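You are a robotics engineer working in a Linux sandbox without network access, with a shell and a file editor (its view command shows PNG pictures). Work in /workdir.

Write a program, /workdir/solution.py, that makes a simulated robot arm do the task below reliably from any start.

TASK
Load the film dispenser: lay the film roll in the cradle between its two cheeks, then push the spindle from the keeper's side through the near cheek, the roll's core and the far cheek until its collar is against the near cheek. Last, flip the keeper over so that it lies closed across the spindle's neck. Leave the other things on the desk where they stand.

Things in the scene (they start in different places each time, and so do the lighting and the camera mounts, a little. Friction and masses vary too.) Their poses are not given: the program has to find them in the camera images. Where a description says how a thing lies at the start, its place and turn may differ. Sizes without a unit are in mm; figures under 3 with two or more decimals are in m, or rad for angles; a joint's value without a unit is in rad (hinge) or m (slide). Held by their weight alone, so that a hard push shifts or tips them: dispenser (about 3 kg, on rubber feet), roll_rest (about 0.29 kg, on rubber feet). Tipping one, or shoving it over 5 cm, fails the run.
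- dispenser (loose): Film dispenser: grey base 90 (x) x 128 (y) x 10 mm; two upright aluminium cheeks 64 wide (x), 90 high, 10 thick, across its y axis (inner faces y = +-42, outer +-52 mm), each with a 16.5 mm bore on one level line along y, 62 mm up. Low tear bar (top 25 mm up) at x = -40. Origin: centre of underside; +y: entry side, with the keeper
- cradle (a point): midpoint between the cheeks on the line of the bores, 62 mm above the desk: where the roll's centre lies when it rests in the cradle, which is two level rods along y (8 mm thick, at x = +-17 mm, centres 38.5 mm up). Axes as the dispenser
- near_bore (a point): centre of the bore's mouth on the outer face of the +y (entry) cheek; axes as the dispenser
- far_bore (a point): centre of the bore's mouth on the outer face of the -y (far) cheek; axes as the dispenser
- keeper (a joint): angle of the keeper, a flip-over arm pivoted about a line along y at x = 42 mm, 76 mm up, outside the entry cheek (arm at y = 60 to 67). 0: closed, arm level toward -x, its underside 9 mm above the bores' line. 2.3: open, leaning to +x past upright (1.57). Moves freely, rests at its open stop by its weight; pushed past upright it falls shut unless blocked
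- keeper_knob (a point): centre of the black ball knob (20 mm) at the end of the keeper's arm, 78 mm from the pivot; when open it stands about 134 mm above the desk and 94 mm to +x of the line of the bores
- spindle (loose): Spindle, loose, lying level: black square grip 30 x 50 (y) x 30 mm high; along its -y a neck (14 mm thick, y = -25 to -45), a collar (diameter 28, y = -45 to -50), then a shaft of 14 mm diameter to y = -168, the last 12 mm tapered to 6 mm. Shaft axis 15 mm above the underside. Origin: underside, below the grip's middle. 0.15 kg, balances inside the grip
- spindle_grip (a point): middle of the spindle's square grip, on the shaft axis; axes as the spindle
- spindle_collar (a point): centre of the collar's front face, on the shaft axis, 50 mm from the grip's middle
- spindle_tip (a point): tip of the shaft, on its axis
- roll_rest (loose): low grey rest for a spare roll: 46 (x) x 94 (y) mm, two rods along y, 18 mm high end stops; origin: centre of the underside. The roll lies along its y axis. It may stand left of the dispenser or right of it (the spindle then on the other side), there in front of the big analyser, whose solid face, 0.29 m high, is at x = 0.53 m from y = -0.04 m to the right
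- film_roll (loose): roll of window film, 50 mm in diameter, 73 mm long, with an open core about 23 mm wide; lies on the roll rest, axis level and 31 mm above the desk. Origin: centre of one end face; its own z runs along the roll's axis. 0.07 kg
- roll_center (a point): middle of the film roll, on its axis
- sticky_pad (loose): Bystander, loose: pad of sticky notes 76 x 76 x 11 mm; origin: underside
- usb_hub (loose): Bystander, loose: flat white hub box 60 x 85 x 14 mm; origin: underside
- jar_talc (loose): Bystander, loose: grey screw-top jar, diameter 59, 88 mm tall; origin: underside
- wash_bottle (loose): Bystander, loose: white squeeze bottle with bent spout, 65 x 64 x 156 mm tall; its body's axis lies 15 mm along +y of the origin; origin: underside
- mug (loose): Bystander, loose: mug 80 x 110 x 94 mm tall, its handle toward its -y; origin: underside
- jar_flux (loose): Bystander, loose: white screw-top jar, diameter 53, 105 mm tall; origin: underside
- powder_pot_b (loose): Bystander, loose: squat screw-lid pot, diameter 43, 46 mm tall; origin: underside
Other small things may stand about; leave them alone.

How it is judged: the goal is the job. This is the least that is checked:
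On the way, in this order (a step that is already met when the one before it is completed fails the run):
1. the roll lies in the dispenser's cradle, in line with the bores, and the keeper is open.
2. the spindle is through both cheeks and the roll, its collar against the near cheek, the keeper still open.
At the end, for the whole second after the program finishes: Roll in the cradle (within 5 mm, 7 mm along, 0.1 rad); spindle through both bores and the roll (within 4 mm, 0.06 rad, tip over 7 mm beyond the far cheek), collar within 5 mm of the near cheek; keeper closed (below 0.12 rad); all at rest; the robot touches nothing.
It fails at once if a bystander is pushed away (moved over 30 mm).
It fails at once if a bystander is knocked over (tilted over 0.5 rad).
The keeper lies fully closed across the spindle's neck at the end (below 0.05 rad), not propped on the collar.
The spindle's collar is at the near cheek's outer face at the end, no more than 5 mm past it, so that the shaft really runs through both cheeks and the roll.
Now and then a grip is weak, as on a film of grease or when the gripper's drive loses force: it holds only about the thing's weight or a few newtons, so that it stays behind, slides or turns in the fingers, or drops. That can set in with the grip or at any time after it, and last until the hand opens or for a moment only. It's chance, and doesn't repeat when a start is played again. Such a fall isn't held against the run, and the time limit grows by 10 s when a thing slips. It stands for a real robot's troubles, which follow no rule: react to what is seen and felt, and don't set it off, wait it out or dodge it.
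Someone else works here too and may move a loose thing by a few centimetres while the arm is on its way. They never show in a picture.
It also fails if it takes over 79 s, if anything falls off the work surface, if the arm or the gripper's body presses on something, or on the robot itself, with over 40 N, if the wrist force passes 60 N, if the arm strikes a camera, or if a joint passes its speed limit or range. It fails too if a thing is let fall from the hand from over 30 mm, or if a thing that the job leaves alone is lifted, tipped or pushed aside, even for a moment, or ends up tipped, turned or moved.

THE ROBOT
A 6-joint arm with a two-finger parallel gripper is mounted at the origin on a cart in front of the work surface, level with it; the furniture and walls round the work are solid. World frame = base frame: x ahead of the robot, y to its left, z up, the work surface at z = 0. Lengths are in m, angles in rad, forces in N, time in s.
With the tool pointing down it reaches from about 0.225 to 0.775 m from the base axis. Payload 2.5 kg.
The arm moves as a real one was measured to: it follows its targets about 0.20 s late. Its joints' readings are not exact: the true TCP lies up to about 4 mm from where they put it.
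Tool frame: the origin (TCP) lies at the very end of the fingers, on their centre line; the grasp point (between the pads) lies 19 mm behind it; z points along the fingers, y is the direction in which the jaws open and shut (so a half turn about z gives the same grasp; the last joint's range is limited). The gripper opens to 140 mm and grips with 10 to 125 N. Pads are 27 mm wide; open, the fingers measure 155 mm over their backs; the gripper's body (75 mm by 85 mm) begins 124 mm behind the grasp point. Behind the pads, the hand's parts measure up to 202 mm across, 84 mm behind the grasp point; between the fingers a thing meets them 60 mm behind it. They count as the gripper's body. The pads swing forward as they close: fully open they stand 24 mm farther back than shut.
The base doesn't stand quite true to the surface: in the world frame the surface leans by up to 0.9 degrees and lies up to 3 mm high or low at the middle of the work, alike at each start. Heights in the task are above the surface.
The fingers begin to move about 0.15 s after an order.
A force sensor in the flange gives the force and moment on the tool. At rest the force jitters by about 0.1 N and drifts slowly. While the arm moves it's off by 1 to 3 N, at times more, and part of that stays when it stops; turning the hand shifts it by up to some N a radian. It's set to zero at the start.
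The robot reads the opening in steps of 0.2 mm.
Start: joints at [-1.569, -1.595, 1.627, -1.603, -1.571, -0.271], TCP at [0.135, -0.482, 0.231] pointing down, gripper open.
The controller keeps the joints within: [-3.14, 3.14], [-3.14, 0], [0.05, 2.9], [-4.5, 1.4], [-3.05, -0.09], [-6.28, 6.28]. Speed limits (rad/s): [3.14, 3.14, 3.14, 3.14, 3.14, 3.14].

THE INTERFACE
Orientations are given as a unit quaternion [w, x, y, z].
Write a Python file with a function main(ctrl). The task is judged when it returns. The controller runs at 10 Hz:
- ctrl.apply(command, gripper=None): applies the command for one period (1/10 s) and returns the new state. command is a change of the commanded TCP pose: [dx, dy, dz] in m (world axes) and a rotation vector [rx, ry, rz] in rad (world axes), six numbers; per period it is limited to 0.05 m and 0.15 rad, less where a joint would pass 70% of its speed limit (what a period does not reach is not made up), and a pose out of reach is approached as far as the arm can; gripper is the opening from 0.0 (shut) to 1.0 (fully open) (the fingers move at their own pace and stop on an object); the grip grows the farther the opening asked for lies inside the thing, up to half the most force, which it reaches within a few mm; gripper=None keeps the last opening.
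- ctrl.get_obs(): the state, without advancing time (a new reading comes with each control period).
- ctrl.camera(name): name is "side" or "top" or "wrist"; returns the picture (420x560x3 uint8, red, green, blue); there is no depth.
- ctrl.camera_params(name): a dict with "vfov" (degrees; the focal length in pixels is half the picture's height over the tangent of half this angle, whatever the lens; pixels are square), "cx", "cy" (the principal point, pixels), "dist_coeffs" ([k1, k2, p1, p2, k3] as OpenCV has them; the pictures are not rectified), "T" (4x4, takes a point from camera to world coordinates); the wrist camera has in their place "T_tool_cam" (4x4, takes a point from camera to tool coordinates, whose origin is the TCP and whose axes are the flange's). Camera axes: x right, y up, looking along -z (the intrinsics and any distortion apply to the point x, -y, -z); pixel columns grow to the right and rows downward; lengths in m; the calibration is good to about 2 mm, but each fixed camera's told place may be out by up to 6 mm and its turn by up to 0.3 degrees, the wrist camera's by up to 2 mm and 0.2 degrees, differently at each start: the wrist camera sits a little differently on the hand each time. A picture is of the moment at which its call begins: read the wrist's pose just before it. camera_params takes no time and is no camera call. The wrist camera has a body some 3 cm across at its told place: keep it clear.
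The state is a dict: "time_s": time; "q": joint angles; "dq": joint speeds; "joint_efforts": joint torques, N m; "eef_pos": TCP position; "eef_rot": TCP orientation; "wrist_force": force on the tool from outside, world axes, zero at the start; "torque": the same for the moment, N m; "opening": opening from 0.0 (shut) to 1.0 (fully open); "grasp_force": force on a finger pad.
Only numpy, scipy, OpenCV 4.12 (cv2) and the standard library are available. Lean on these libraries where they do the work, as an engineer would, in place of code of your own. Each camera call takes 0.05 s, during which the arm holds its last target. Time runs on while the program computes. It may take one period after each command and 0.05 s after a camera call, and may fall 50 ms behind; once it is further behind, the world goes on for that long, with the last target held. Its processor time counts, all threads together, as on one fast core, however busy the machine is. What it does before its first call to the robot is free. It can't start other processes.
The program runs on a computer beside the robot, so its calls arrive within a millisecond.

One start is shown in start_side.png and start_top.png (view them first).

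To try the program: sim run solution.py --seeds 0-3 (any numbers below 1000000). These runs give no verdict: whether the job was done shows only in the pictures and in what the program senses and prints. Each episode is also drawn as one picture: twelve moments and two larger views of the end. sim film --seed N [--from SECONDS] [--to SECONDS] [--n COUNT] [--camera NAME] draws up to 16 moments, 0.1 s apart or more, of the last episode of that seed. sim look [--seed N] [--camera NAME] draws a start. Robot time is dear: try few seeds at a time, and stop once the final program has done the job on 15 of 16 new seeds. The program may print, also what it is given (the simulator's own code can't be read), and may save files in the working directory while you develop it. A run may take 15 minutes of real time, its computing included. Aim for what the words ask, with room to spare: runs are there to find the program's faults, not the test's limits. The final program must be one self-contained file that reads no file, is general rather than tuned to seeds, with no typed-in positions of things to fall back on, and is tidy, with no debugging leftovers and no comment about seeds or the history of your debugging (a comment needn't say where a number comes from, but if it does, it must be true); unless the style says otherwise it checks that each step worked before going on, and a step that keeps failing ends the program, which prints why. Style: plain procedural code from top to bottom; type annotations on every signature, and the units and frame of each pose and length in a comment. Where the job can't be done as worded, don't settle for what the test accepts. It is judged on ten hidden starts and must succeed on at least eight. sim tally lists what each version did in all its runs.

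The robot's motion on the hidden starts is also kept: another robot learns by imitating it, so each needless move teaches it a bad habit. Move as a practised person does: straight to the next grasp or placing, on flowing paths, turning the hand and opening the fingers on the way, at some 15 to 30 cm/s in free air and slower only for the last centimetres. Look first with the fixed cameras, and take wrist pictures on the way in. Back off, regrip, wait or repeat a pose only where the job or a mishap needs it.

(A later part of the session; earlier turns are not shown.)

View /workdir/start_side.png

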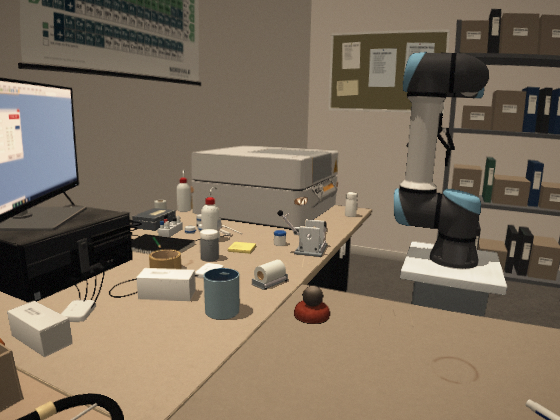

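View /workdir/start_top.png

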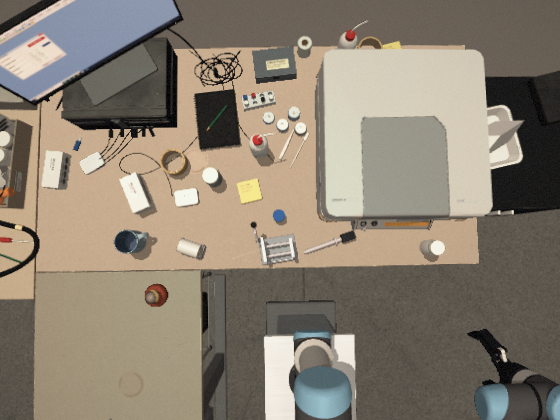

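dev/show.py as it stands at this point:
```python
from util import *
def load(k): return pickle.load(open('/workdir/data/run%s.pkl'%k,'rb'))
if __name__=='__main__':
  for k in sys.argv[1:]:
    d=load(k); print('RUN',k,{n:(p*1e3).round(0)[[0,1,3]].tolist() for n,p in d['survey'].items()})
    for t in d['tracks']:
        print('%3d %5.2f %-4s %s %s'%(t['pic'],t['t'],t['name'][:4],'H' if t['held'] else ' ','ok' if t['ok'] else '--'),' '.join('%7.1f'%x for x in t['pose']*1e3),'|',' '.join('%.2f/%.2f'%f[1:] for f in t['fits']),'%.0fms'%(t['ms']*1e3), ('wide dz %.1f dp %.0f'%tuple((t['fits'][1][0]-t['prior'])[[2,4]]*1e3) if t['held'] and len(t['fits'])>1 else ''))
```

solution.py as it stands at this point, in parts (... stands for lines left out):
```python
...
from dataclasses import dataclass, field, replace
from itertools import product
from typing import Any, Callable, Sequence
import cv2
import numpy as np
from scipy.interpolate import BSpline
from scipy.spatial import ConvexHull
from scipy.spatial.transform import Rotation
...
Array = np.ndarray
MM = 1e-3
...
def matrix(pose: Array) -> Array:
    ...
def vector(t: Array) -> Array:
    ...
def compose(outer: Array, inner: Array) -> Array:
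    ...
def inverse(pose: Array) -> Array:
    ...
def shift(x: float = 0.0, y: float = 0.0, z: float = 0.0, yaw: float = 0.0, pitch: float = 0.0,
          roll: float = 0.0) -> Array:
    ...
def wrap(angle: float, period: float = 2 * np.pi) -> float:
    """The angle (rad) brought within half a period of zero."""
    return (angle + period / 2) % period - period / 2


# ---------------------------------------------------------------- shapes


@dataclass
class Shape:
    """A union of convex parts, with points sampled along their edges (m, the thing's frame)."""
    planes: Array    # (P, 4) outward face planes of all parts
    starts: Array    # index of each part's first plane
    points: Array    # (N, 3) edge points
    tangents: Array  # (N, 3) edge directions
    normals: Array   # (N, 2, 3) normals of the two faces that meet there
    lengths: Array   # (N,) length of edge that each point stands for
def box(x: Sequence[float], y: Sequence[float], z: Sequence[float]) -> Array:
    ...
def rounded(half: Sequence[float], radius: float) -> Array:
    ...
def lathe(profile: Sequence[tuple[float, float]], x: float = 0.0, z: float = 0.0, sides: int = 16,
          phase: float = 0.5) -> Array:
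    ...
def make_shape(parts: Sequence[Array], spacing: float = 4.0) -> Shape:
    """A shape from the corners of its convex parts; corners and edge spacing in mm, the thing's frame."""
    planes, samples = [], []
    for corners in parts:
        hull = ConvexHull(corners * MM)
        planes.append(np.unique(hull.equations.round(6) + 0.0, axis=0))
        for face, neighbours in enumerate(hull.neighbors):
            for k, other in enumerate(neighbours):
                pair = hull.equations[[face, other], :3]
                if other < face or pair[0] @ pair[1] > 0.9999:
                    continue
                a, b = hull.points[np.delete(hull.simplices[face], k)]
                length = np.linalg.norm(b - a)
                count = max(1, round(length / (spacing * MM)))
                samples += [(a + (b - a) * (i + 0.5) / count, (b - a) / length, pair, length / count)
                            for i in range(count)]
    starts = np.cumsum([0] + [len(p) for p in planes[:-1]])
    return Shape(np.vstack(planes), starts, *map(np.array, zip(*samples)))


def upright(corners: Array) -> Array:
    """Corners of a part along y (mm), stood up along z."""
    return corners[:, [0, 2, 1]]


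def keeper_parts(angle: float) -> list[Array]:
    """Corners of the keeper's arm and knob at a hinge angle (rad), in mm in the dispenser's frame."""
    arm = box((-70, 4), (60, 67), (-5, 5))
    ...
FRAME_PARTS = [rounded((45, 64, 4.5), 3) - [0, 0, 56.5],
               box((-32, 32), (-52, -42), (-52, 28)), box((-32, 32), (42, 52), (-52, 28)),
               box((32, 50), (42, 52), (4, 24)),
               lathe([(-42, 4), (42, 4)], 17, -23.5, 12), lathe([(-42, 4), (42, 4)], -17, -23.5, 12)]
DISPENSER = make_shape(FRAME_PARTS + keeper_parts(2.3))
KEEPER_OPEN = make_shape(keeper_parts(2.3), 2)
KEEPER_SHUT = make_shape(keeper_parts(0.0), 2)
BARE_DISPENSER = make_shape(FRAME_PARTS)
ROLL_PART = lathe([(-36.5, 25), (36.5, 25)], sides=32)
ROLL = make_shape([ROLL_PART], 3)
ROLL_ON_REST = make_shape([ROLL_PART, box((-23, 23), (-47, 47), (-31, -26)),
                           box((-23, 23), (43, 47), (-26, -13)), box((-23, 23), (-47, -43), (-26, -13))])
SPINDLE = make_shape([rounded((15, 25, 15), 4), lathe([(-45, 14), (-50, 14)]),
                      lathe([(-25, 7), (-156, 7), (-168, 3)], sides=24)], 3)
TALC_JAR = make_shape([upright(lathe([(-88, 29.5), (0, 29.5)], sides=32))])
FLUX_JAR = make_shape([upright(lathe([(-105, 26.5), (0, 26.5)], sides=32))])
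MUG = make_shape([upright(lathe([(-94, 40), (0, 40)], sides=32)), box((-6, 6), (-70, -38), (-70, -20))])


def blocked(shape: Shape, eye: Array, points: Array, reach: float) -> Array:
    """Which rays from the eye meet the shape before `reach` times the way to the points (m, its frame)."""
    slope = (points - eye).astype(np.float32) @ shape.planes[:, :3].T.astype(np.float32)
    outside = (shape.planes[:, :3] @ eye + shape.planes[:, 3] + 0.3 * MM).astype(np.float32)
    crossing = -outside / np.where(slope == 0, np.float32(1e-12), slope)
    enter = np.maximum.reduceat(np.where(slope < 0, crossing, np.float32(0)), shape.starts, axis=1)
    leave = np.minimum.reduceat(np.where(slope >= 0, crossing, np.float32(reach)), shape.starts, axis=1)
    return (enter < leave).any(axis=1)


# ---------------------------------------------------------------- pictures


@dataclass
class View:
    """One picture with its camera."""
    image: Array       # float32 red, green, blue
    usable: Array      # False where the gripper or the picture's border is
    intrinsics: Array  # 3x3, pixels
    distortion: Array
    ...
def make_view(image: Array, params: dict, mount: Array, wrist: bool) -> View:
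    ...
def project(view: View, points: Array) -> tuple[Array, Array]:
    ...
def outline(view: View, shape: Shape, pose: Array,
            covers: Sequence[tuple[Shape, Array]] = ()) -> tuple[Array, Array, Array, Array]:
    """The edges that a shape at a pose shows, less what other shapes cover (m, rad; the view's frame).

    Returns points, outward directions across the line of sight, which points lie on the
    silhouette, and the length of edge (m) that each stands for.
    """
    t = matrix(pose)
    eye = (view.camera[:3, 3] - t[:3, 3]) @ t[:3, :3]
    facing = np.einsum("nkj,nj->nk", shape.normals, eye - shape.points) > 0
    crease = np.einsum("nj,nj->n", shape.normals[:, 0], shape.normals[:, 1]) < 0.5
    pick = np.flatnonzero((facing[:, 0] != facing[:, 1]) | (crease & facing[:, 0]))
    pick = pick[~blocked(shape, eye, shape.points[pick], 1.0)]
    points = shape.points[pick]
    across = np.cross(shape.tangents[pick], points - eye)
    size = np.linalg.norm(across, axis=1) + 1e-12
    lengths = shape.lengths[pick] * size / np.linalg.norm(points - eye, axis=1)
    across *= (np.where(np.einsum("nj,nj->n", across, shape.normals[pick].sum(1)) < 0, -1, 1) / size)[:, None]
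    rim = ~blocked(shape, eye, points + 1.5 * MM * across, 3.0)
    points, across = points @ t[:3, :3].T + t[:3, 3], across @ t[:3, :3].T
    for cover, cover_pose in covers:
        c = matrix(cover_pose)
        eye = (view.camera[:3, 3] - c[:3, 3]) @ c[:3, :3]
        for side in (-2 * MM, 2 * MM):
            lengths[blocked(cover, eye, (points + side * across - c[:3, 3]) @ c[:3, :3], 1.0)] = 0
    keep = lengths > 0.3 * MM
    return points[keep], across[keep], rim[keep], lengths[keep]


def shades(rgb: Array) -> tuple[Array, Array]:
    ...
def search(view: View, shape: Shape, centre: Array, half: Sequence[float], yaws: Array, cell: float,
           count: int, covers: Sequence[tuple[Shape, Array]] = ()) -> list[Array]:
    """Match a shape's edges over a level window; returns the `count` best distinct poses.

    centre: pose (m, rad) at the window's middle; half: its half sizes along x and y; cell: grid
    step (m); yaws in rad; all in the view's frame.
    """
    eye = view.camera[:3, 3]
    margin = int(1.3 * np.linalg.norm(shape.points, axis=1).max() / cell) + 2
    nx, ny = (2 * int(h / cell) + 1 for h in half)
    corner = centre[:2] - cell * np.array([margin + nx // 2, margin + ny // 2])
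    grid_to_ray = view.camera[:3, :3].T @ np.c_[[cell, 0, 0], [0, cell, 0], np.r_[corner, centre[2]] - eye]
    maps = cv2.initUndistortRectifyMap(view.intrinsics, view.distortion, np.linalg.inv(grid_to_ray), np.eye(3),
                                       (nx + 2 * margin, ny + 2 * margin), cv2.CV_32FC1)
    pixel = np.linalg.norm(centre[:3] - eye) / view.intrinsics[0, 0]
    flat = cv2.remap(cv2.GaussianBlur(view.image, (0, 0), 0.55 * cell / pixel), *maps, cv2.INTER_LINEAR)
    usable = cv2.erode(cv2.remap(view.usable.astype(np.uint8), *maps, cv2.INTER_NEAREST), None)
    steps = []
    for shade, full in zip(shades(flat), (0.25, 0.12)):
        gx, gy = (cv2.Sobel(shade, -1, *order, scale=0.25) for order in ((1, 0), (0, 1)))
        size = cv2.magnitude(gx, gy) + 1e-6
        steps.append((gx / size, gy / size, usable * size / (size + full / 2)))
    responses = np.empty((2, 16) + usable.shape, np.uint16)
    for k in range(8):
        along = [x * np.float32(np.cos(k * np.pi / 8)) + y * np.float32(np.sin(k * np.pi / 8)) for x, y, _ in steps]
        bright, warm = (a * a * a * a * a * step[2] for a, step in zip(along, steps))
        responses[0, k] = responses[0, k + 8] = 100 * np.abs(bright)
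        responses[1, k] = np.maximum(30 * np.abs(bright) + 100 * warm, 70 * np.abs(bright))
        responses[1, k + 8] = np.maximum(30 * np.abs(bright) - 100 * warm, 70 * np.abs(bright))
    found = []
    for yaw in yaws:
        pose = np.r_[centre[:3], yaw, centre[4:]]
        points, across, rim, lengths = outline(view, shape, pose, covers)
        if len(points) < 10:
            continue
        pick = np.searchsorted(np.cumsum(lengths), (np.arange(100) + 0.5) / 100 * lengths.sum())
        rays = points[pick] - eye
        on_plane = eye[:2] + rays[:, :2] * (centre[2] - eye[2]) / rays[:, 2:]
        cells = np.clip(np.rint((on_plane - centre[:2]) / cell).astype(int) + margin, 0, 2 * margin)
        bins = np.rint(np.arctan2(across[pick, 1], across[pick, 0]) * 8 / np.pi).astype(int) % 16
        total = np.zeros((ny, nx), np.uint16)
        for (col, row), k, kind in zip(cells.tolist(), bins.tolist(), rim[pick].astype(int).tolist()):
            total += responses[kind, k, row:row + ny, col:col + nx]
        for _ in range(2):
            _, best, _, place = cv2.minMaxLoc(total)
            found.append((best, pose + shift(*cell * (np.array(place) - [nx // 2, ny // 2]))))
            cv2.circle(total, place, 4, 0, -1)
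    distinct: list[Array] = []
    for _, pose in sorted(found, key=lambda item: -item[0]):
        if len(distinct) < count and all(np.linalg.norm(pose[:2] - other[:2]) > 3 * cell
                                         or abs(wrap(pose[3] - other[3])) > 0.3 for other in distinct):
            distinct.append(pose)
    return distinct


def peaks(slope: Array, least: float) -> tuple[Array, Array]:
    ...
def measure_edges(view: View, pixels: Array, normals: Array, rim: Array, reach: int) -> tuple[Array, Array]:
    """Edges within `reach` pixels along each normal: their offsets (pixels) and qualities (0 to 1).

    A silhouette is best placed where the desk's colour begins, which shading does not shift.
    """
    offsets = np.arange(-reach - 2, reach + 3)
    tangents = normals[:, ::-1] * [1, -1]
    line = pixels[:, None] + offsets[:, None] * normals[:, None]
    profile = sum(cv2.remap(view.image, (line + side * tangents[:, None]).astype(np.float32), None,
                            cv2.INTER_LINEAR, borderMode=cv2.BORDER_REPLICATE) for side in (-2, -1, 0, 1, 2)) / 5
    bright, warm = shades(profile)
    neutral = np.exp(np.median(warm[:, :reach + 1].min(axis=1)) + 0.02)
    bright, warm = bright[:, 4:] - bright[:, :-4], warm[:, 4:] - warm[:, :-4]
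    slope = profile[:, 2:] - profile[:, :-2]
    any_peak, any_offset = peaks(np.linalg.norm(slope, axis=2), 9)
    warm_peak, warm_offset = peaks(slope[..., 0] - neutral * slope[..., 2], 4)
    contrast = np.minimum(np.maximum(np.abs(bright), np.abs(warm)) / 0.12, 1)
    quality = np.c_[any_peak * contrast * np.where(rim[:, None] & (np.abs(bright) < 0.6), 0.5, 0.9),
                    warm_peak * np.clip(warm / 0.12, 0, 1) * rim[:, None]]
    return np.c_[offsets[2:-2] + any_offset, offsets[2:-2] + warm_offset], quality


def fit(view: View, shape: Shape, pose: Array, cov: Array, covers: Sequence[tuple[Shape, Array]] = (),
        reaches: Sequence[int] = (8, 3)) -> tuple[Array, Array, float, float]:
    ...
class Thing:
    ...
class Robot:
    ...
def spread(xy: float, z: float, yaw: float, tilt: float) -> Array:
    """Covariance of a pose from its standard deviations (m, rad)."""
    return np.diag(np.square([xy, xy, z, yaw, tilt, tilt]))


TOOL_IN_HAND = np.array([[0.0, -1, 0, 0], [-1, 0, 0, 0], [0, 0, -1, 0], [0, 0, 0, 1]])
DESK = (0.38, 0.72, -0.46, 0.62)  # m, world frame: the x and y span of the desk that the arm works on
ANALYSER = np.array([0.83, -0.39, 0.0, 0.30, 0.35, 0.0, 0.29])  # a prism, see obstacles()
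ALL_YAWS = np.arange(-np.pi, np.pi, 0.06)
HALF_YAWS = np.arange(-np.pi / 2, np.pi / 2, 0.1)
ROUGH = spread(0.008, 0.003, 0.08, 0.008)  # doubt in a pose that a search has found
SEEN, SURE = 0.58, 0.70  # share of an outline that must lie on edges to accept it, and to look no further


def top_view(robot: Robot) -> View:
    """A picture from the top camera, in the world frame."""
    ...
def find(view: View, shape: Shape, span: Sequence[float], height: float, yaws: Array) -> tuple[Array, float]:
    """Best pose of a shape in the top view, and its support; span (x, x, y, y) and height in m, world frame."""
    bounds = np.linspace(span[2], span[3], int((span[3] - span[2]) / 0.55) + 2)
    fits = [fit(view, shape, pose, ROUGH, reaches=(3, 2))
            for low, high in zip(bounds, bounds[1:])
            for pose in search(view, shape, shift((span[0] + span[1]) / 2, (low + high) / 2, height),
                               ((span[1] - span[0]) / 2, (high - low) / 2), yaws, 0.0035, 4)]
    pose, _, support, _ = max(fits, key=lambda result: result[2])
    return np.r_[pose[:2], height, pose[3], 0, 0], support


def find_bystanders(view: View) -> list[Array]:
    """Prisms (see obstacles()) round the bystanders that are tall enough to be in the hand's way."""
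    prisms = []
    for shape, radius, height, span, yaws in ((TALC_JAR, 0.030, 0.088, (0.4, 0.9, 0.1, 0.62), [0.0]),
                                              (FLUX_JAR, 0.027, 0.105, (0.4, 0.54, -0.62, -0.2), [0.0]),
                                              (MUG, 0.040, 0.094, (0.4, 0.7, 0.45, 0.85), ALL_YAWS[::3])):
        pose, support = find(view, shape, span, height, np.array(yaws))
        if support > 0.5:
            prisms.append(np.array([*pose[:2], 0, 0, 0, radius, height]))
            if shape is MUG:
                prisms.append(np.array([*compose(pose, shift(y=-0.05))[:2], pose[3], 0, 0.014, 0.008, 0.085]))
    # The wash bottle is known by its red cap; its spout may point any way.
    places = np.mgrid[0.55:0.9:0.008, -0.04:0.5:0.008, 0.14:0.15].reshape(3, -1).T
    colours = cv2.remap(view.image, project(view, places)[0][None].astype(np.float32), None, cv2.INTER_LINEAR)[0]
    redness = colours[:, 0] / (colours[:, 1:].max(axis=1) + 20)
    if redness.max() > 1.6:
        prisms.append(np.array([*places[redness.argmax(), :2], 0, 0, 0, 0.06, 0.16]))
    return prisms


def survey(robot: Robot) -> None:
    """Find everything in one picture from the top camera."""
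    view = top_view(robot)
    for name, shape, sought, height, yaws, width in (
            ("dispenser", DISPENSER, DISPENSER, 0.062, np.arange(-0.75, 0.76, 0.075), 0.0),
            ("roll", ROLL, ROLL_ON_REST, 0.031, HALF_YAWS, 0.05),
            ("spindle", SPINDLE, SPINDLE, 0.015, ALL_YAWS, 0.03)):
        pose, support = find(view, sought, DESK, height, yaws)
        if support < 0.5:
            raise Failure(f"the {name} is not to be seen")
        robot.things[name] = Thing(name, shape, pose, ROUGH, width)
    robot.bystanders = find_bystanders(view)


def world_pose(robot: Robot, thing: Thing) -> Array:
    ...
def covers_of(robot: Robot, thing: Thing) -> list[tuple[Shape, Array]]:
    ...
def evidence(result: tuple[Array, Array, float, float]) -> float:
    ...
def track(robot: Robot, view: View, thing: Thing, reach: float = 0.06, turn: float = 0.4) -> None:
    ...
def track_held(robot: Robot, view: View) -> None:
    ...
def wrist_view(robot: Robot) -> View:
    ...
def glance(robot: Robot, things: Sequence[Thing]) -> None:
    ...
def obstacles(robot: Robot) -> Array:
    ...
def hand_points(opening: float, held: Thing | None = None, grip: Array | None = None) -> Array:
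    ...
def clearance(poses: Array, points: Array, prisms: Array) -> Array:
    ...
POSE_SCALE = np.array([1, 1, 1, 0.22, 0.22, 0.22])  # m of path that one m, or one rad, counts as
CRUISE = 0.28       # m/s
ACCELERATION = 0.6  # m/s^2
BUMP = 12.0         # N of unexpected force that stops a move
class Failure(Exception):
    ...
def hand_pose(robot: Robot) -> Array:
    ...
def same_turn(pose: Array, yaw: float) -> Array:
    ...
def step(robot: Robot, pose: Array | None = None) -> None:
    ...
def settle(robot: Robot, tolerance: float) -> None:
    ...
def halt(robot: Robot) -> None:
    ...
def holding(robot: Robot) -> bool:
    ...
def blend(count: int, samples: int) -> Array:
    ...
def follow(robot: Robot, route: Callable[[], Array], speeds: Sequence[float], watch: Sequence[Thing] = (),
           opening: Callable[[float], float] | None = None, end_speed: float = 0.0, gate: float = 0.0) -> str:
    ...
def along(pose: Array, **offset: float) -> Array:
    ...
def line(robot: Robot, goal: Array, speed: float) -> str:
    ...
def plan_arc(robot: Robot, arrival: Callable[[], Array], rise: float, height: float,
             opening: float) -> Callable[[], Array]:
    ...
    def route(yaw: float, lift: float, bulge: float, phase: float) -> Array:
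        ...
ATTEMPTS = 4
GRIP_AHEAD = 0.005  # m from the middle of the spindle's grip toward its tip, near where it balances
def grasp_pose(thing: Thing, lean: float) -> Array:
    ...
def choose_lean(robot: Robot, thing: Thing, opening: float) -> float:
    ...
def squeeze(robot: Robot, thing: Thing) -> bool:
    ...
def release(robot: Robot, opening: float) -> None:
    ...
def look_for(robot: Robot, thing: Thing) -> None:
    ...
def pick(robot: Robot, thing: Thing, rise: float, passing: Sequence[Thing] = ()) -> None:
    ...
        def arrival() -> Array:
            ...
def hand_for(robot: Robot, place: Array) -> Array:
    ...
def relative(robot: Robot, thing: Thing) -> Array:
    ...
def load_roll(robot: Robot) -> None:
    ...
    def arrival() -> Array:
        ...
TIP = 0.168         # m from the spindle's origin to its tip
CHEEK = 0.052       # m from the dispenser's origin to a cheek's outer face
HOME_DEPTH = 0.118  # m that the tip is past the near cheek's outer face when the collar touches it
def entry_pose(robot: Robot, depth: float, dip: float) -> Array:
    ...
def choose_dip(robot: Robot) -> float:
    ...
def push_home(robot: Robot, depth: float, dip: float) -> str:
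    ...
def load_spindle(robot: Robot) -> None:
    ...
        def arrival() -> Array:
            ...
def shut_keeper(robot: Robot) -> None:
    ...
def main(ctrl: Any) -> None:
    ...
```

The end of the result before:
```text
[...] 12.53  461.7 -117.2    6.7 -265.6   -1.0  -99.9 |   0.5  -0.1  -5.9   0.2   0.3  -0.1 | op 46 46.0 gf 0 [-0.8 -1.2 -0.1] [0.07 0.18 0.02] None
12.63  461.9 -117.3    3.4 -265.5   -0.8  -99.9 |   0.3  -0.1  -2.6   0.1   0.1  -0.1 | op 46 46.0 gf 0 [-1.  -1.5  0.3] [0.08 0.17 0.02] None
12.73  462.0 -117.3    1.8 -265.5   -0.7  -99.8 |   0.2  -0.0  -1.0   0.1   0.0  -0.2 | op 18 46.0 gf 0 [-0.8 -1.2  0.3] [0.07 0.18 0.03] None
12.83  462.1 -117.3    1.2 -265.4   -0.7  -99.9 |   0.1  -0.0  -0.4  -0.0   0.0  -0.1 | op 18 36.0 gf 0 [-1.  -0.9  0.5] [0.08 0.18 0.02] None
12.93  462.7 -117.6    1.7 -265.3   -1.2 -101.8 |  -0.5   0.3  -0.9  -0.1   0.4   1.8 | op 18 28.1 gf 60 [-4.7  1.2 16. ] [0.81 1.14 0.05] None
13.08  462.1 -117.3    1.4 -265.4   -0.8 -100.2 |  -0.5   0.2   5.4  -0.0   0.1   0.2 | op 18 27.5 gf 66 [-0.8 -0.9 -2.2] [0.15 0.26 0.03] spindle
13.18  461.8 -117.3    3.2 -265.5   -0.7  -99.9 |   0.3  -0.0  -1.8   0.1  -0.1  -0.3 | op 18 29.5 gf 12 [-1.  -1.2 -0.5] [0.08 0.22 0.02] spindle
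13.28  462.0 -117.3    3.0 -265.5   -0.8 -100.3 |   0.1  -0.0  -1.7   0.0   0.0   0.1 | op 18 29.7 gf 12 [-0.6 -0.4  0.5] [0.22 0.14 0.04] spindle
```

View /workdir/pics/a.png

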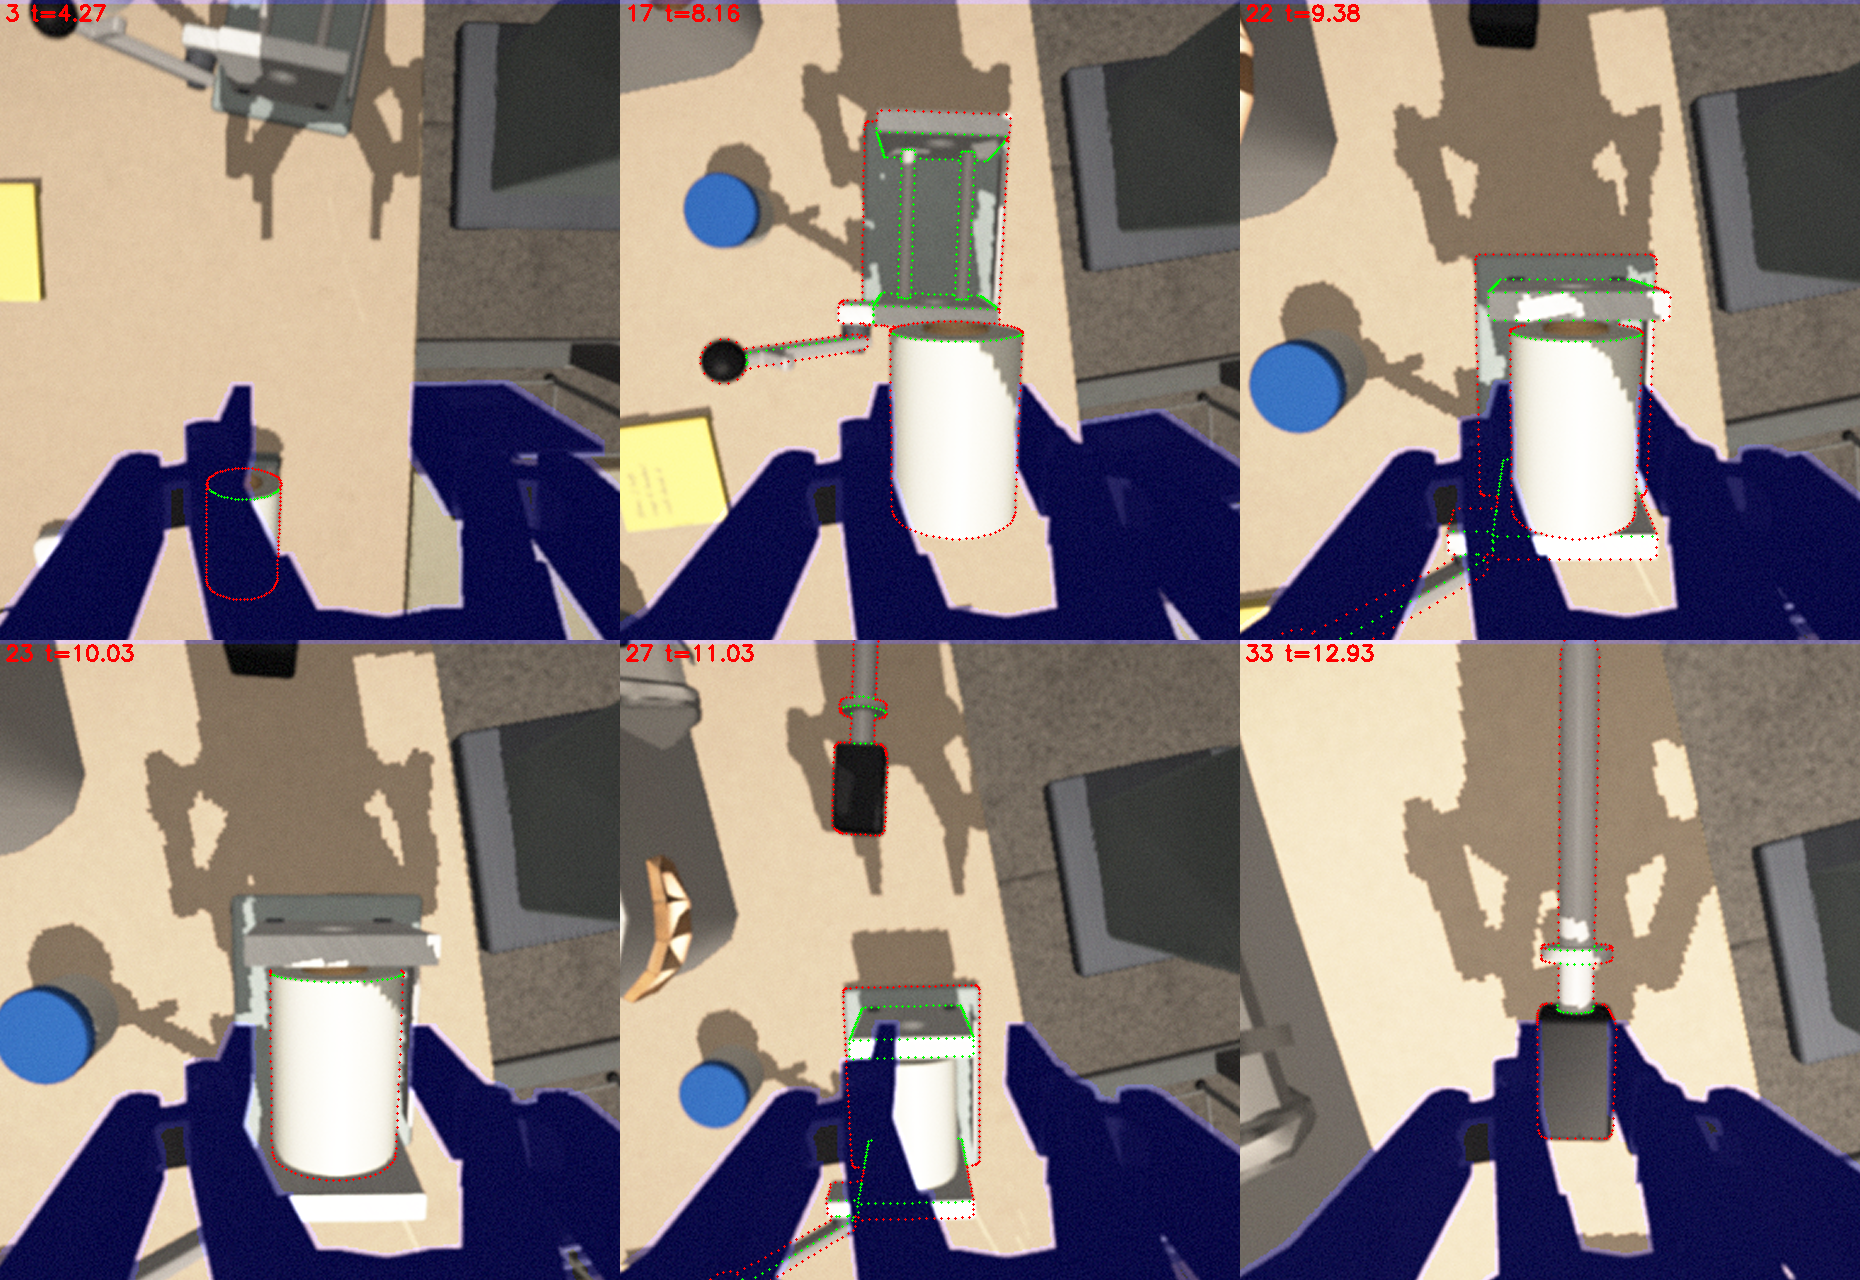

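```bash
cd /workdir; cat > dev/prof.py <<'E'
from show import *
import cProfile,pstats
d=load(0); n,o,im=d['pics'][0]
class C:
    def camera(s,n): return im
    def camera_params(s,n): return d['par']['top']
r=Robot(C(),{},np.zeros(6),.14)
cProfile.run('survey(r)','/tmp/p'); pstats.Stats('/tmp/p').sort_stats('tottime').print_stats(8)
for s in (DISPENSER,ROLL,ROLL_ON_REST,SPINDLE,MUG): print(len(s.planes),len(s.points))
E
python3 dev/prof.py | tail -22;OPENBLAS_NUM_THREADS=1 python3 dev/prof.py | tail -22
```

```text

         140923 function calls (140915 primitive calls) in 1.113 seconds

   Ordered by: internal time
   List reduced from 232 to 8 due to restriction <8>

   ncalls  tottime  percall  cumtime  percall filename:lineno(function)
        9    0.278    0.031    0.853    0.095 /workdir/solution.py:232(search)
      834    0.244    0.000    0.370    0.000 /workdir/solution.py:149(blocked)
     1668    0.110    0.000    0.110    0.000 {method 'reduceat' of 'numpy.ufunc' objects}
      417    0.075    0.000    0.559    0.001 /workdir/solution.py:197(outline)
       32    0.034    0.001    0.255    0.008 /workdir/solution.py:316(fit)
     3102    0.031    0.000    0.031    0.000 {method 'reduce' of 'numpy.ufunc' objects}
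     1443    0.022    0.000    0.022    0.000 {built-in method numpy._core._multiarray_umath.c_einsum}
      483    0.020    0.000    0.029    0.000 /workdir/solution.py:30(matrix)


244 2134
34 896
52 916
198 1936
40 988

         140923 function calls (140915 primitive calls) in 1.054 seconds

   Ordered by: internal time
   List reduced from 232 to 8 due to restriction <8>

   ncalls  tottime  percall  cumtime  percall filename:lineno(function)
        9    0.252    0.028    0.801    0.089 /workdir/solution.py:232(search)
      834    0.237    0.000    0.358    0.000 /workdir/solution.py:149(blocked)
     1668    0.106    0.000    0.106    0.000 {method 'reduceat' of 'numpy.ufunc' objects}
      417    0.072    0.000    0.544    0.001 /workdir/solution.py:197(outline)
       32    0.033    0.001    0.247    0.008 /workdir/solution.py:316(fit)
     3102    0.031    0.000    0.031    0.000 {method 'reduce' of 'numpy.ufunc' objects}
     1443    0.022    0.000    0.022    0.000 {built-in method numpy._core._multiarray_umath.c_einsum}
      483    0.020    0.000    0.028    0.000 /workdir/solution.py:30(matrix)


244 2134
34 896
52 916
198 1936
40 988
```

```bash
cd /workdir; python3 - <<'E'
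s=open('solution.py').read()
def rep(a,b,n=1):
    global s
    assert s.count(a)>=1,a
    s=s.replace(a,b)
def between(a,b,new):
    global s
    i=s.index(a); j=s.index(b,i); s=s[:i]+new+s[j:]
between('    planes: Array    #','    points: Array','''    extents: Array   # (14, P) how far each of the P parts reaches along each of BOUNDS
    parts: Array     # (N,) the part that each point belongs to
''')
rep('''@dataclass
class Shape:''','''# Directions of the planes that bound a part where it hides another.
BOUNDS = np.array([d for d in product((-1, 0, 1), repeat=3) if any(d) and not (d[1] and d[2])], np.float32)


@dataclass
class Shape:''')
between('    planes, samples = [], []','        for face, neighbours','''    samples = []
    for index, corners in enumerate(parts):
        hull = ConvexHull(corners * MM)
''')
rep("samples += [(a + (b","samples += [(index, a + (b")
between('    starts = np.cumsum','\n\ndef upright','''    extents = np.array([(BOUNDS @ corners.T).max(axis=1) * MM for corners in parts]).T
    return Shape(extents, *map(np.array, zip(*samples)))
''')
between('def blocked','\n\n# ------','''def blocked(shape: Shape, eye: Array, points: Array, reach: float) -> Array:
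    """(P, N): which parts the rays from the eye meet before `reach` times the way to the points (m, its frame)."""
    slope = (BOUNDS @ (points - eye).T.astype(np.float32))[:, None] + np.float32(1e-9)
    crossing = (shape.extents - (BOUNDS @ eye)[:, None] - 0.3 * MM).astype(np.float32)[..., None] / slope
    return np.where(slope < 0, crossing, 0).max(axis=0) < np.where(slope < 0, reach, crossing).min(axis=0)
''')
between('    pick = np.flatnonzero((facing','    points = shape.points[pick]','''    turning = facing[:, 0] != facing[:, 1]
    pick = np.flatnonzero(turning | (crease & facing[:, 0]))
    others = np.arange(shape.extents.shape[1])[:, None] != shape.parts
    pick = pick[~(blocked(shape, eye, shape.points[pick], 1.0) & others[:, pick]).any(axis=0)]
''')
rep("rim = ~blocked(shape, eye, points + 1.5 * MM * across, 3.0)","rim = turning[pick] & ~(blocked(shape, eye, points + 1.5 * MM * across, 3.0) & others[:, pick]).any(axis=0)")
between("        for side in (-2 * MM, 2 * MM):","    keep = lengths","        lengths[blocked(cover, eye, (points - c[:3, 3]) @ c[:3, :3], 1.0, 2 * MM).any(axis=0)] = 0\n")
rep("reach: float) -> Array:\n    \"\"\"(P, N): which parts the rays from the eye meet before `reach` times the way to the points (m, its frame).\"\"\"",
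"reach: float, swell: float = -0.3 * MM) -> Array:\n    \"\"\"(P, N): which parts, grown by `swell`, the rays from the eye meet within `reach` times the way to the points.\n\n    Lengths in m, the shape's frame.\n    \"\"\"")
rep("[:, None] - 0.3 * MM).astype","[:, None] + swell).astype")
rep('''    facing = np.einsum("nkj,nj->nk", shape.normals, eye - shape.points) > 0
    crease = np.einsum("nj,nj->n", shape.normals[:, 0], shape.normals[:, 1]) < 0.5
''','''    facing = (shape.normals.reshape(-1, 3) @ eye).reshape(-1, 2) > shape.levels
''')
rep("(crease & facing[:, 0])","(shape.sharp & facing[:, 0])")
rep("    lengths: Array   # (N,) length","    levels: Array    # (N, 2) distances of those faces from the origin\n    sharp: Array     # (N,) whether they meet in a crease\n    lengths: Array   # (N,) length")
rep('''(b - a) / length, pair, length / count)
                            for i in range(count)]''','''(b - a) / length, pair, pair @ a,
                             pair[0] @ pair[1] < 0.5, length / count) for i in range(count)]''')
rep("(np.arange(100) + 0.5) / 100 *","(np.arange(72) + 0.5) / 72 *")
rep("ALL_YAWS = np.arange(-np.pi, np.pi, 0.06)\nHALF_YAWS = np.arange(-np.pi / 2, np.pi / 2, 0.1)","ALL_YAWS = np.arange(-np.pi, np.pi, 0.07)")
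rep("0.031, HALF_YAWS, 0.05)","0.031, np.arange(-0.9, 0.91, 0.1), 0.05)")
rep("ALL_YAWS[::3]","ALL_YAWS[::4]")
rep("yaws, 0.0035, 4)]","yaws, 0.0035, 3)]")
rep("np.where(rim[:, None] & (np.abs(bright) < 0.6), 0.5, 0.9)","np.where(rim[:, None], np.clip(0.2 + np.abs(bright), 0.5, 0.9), 1)")
open('solution.py','w').write(s)
E
python3 dev/prof.py | tail -22 | head -14
cat > dev/replay.py <<'E'
# refit recorded tracks with the current code
from show import *
SH={'roll':ROLL,'spindle':SPINDLE,'dispenser':DISPENSER}
def view_of(d,i):
    n,o,im=d['pics'][i]; P=d['par'][n]
    return make_view(im,P,tool(o)@P['T_tool_cam'] if n=='wrist' else P['T'],n=='wrist')
if __name__=='__main__':
  d=load(sys.argv[1])
  for t in d['tracks']:
    v=view_of(d,t['pic']); p=compose(t['hand'],t['pose']) if t['held'] else t['pose']; t0=time.perf_counter()
    r=fit(v,SH[t['name']],p,spread(.003,.003,.02,.02),[(SH[a],b) for a,b in t['covers']])
    print(t['pic'],t['name'],t['held'],(r[0]*1e3).round(1),'%.2f/%.2f'%r[2:],'%.0f'%(1e3*(time.perf_counter()-t0)))
E
python3 dev/replay.py 0
```

```text
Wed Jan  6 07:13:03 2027    /tmp/p

         110742 function calls (110734 primitive calls) in 0.644 seconds

   Ordered by: internal time
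   List reduced from 231 to 8 due to restriction <8>

   ncalls  tottime  percall  cumtime  percall filename:lineno(function)
        9    0.182    0.020    0.469    0.052 /workdir/solution.py:237(search)
      335    0.067    0.000    0.234    0.001 /workdir/solution.py:202(outline)
      670    0.066    0.000    0.083    0.000 /workdir/solution.py:154(blocked)
     3824    0.034    0.000    0.034    0.000 {method 'reduce' of 'numpy.ufunc' objects}
       25    0.029    0.001    0.169    0.007 /workdir/solution.py:321(fit)
      387    0.017    0.000    0.024    0.000 /workdir/solution.py:30(matrix)
1 roll False [510.1 412.2  30.5 -48.7   1.3   0.2] 0.79/0.17 6
2 roll False [509.9 412.7  30.6 -49.2   0.7  -0.9] 0.96/0.12 5
3 roll False [510.3 412.3  30.7 -47.    2.7   0.1] 0.78/0.08 5
4 roll False [510.4 413.1  28.1 -47.9  13.3  -0.3] 0.80/0.18 5
5 roll False [509.9 412.2  26.9 -45.8   6.   -0.2] 0.89/0.30 6
6 roll False [509.5 412.5  25.4 -49.3  44.3   3.9] 0.79/0.29 6
7 roll False [509.6 411.1  27.5 -44.4   3.7   3.9] 0.77/0.29 5
8 roll False [509.6 410.8  28.3 -44.2  -2.2   4.7] 0.88/0.29 6
9 roll True [509.7 410.6  28.8 -43.5  -0.1  11.5] 0.80/0.20 5
10 roll True [509.1 410.5  31.6 -42.7  -0.4  20.6] 0.79/0.20 5
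11 roll True [509.3 410.7  57.6 -43.    1.2  24.7] 0.81/0.20 5
12 roll True [509.  404.3 108.1 -46.4   3.5  24.4] 0.84/0.20 5
13 roll True [504.4 360.3 142.6 -65.5   4.2  25.5] 0.91/0.20 5
14 roll True [497.8 300.2 152.3 -93.1   6.1  26.4] 0.87/0.20 5
14 dispenser False [ 470.    76.    59.5 -199.9    7.6   -5.9] 0.75/0.53 8
15 roll True [ 490.4  239.9  156.1 -120.9    6.7   26.2] 0.87/0.20 6
15 dispenser False [ 470.2   75.8   59.5 -192.7    9.6   -7. ] 0.65/1.15 9
16 roll True [ 484.2  194.9  158.3 -144.2   10.3   24.7] 0.92/0.20 6
16 dispenser False [ 470.5   76.2   59.7 -194.3    7.5   -8.1] 0.73/1.47 11
17 roll True [ 479.4  154.2  160.1 -159.5   10.9   22.4] 0.85/0.20 7
17 dispenser False [ 470.5   75.8   60.4 -189.     6.9   -8.1] 0.62/1.32 11
18 roll True [ 474.7  115.2  159.4 -178.5   12.1   18.7] 0.77/0.20 6
18 dispenser False [ 470.2   76.2   60.9 -190.4   12.5  -10.6] 0.71/1.00 10
19 roll True [ 471.5   86.6  147.6 -188.2   13.4   16.6] 0.83/0.20 6
19 dispenser False [ 470.3   76.2   59.7 -188.5   15.5   -9. ] 0.77/0.55 7
20 roll True [ 470.2   76.8  118.1 -187.3   13.    19.4] 0.73/0.20 6
20 dispenser False [ 470.4   76.3   58.6 -192.3   10.5  -10.1] 0.82/0.49 7
21 roll True [ 469.1   76.1   93.8 -196.3   12.3   20.3] 0.56/0.20 6
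21 dispenser False [ 470.2   76.2   60.  -194.4   12.4  -11.6] 0.81/0.53 8
22 roll True [ 468.8   75.4   79.1 -180.    10.5   20.6] 0.53/0.15 5
22 dispenser False [ 470.4   76.    61.1 -195.2   12.    -8.3] 0.78/0.62 7
23 roll False [ 469.    74.9   61.6 -191.1  -22.2   23.4] 0.59/0.23 5
24 dispenser False [ 470.4   76.    60.8 -192.1    9.4   -8.9] 0.76/0.67 8
24 spindle False [ 448.6 -107.2   15.5 -269.5   -0.2   -1.1] 0.27/0.06 5
25 dispenser False [ 470.7   76.1   61.1 -189.8    8.5   -5.4] 0.74/0.74 8
25 spindle False [ 442.8 -106.2   15.6 -265.9   -0.3   -1.6] 0.14/0.07 5
26 dispenser False [ 470.2   75.8   59.9 -193.3    7.7  -10.6] 0.74/0.64 8
26 spindle False [ 443.6 -106.7   15.5 -270.4   -0.6   -2.1] 0.10/0.13 5
27 dispenser False [ 470.1   75.2   60.7 -195.8   14.9  -15.9] 0.76/0.70 8
27 spindle False [ 462.5 -113.4    8.6 -269.8   -7.5  -18.4] 0.91/0.34 6
28 dispenser False [ 470.7   75.2   59.5 -192.5   19.5  -22.5] 0.78/0.39 7
28 spindle False [ 463.3 -113.2    7.4 -266.8   -6.9  -15.2] 0.87/0.46 7
29 dispenser False [ 470.9   75.3   59.3 -193.4   20.6  -12.8] 0.78/0.31 7
29 spindle False [ 463.2 -112.6    8.6 -265.9   -1.7  -14.3] 0.80/0.52 7
30 dispenser False [ 471.1   75.    60.3 -191.    10.2  -10.1] 0.74/0.12 6
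30 spindle False [ 462.9 -112.2    9.3 -266.5   -3.4   -8.7] 0.85/0.51 7
31 dispenser False [ 471.1   74.9   60.2 -192.3   10.5   -9.3] 1.00/0.04 6
31 spindle False [ 462.5 -112.2   10.2 -264.9   -3.6  -12.5] 0.88/0.51 7
32 dispenser False [ 471.1   74.9   60.2 -192.3   10.5   -9.3] 0.00/0.00 2
32 spindle False [ 462.4 -112.3   10.5 -265.    -0.6   -8. ] 0.90/0.50 7
33 spindle True [ 462.3 -112.2   11.1 -264.9    4.8  -83.2] 0.91/0.40 6
Traceback (most recent call last):
  File "/workdir/dev/prof.py", line 9, in <module>
    for s in (DISPENSER,ROLL,ROLL_ON_REST,SPINDLE,MUG): print(len(s.planes),len(s.points))
                                                                  ^^^^^^^^
AttributeError: 'Shape' object has no attribute 'planes'
```

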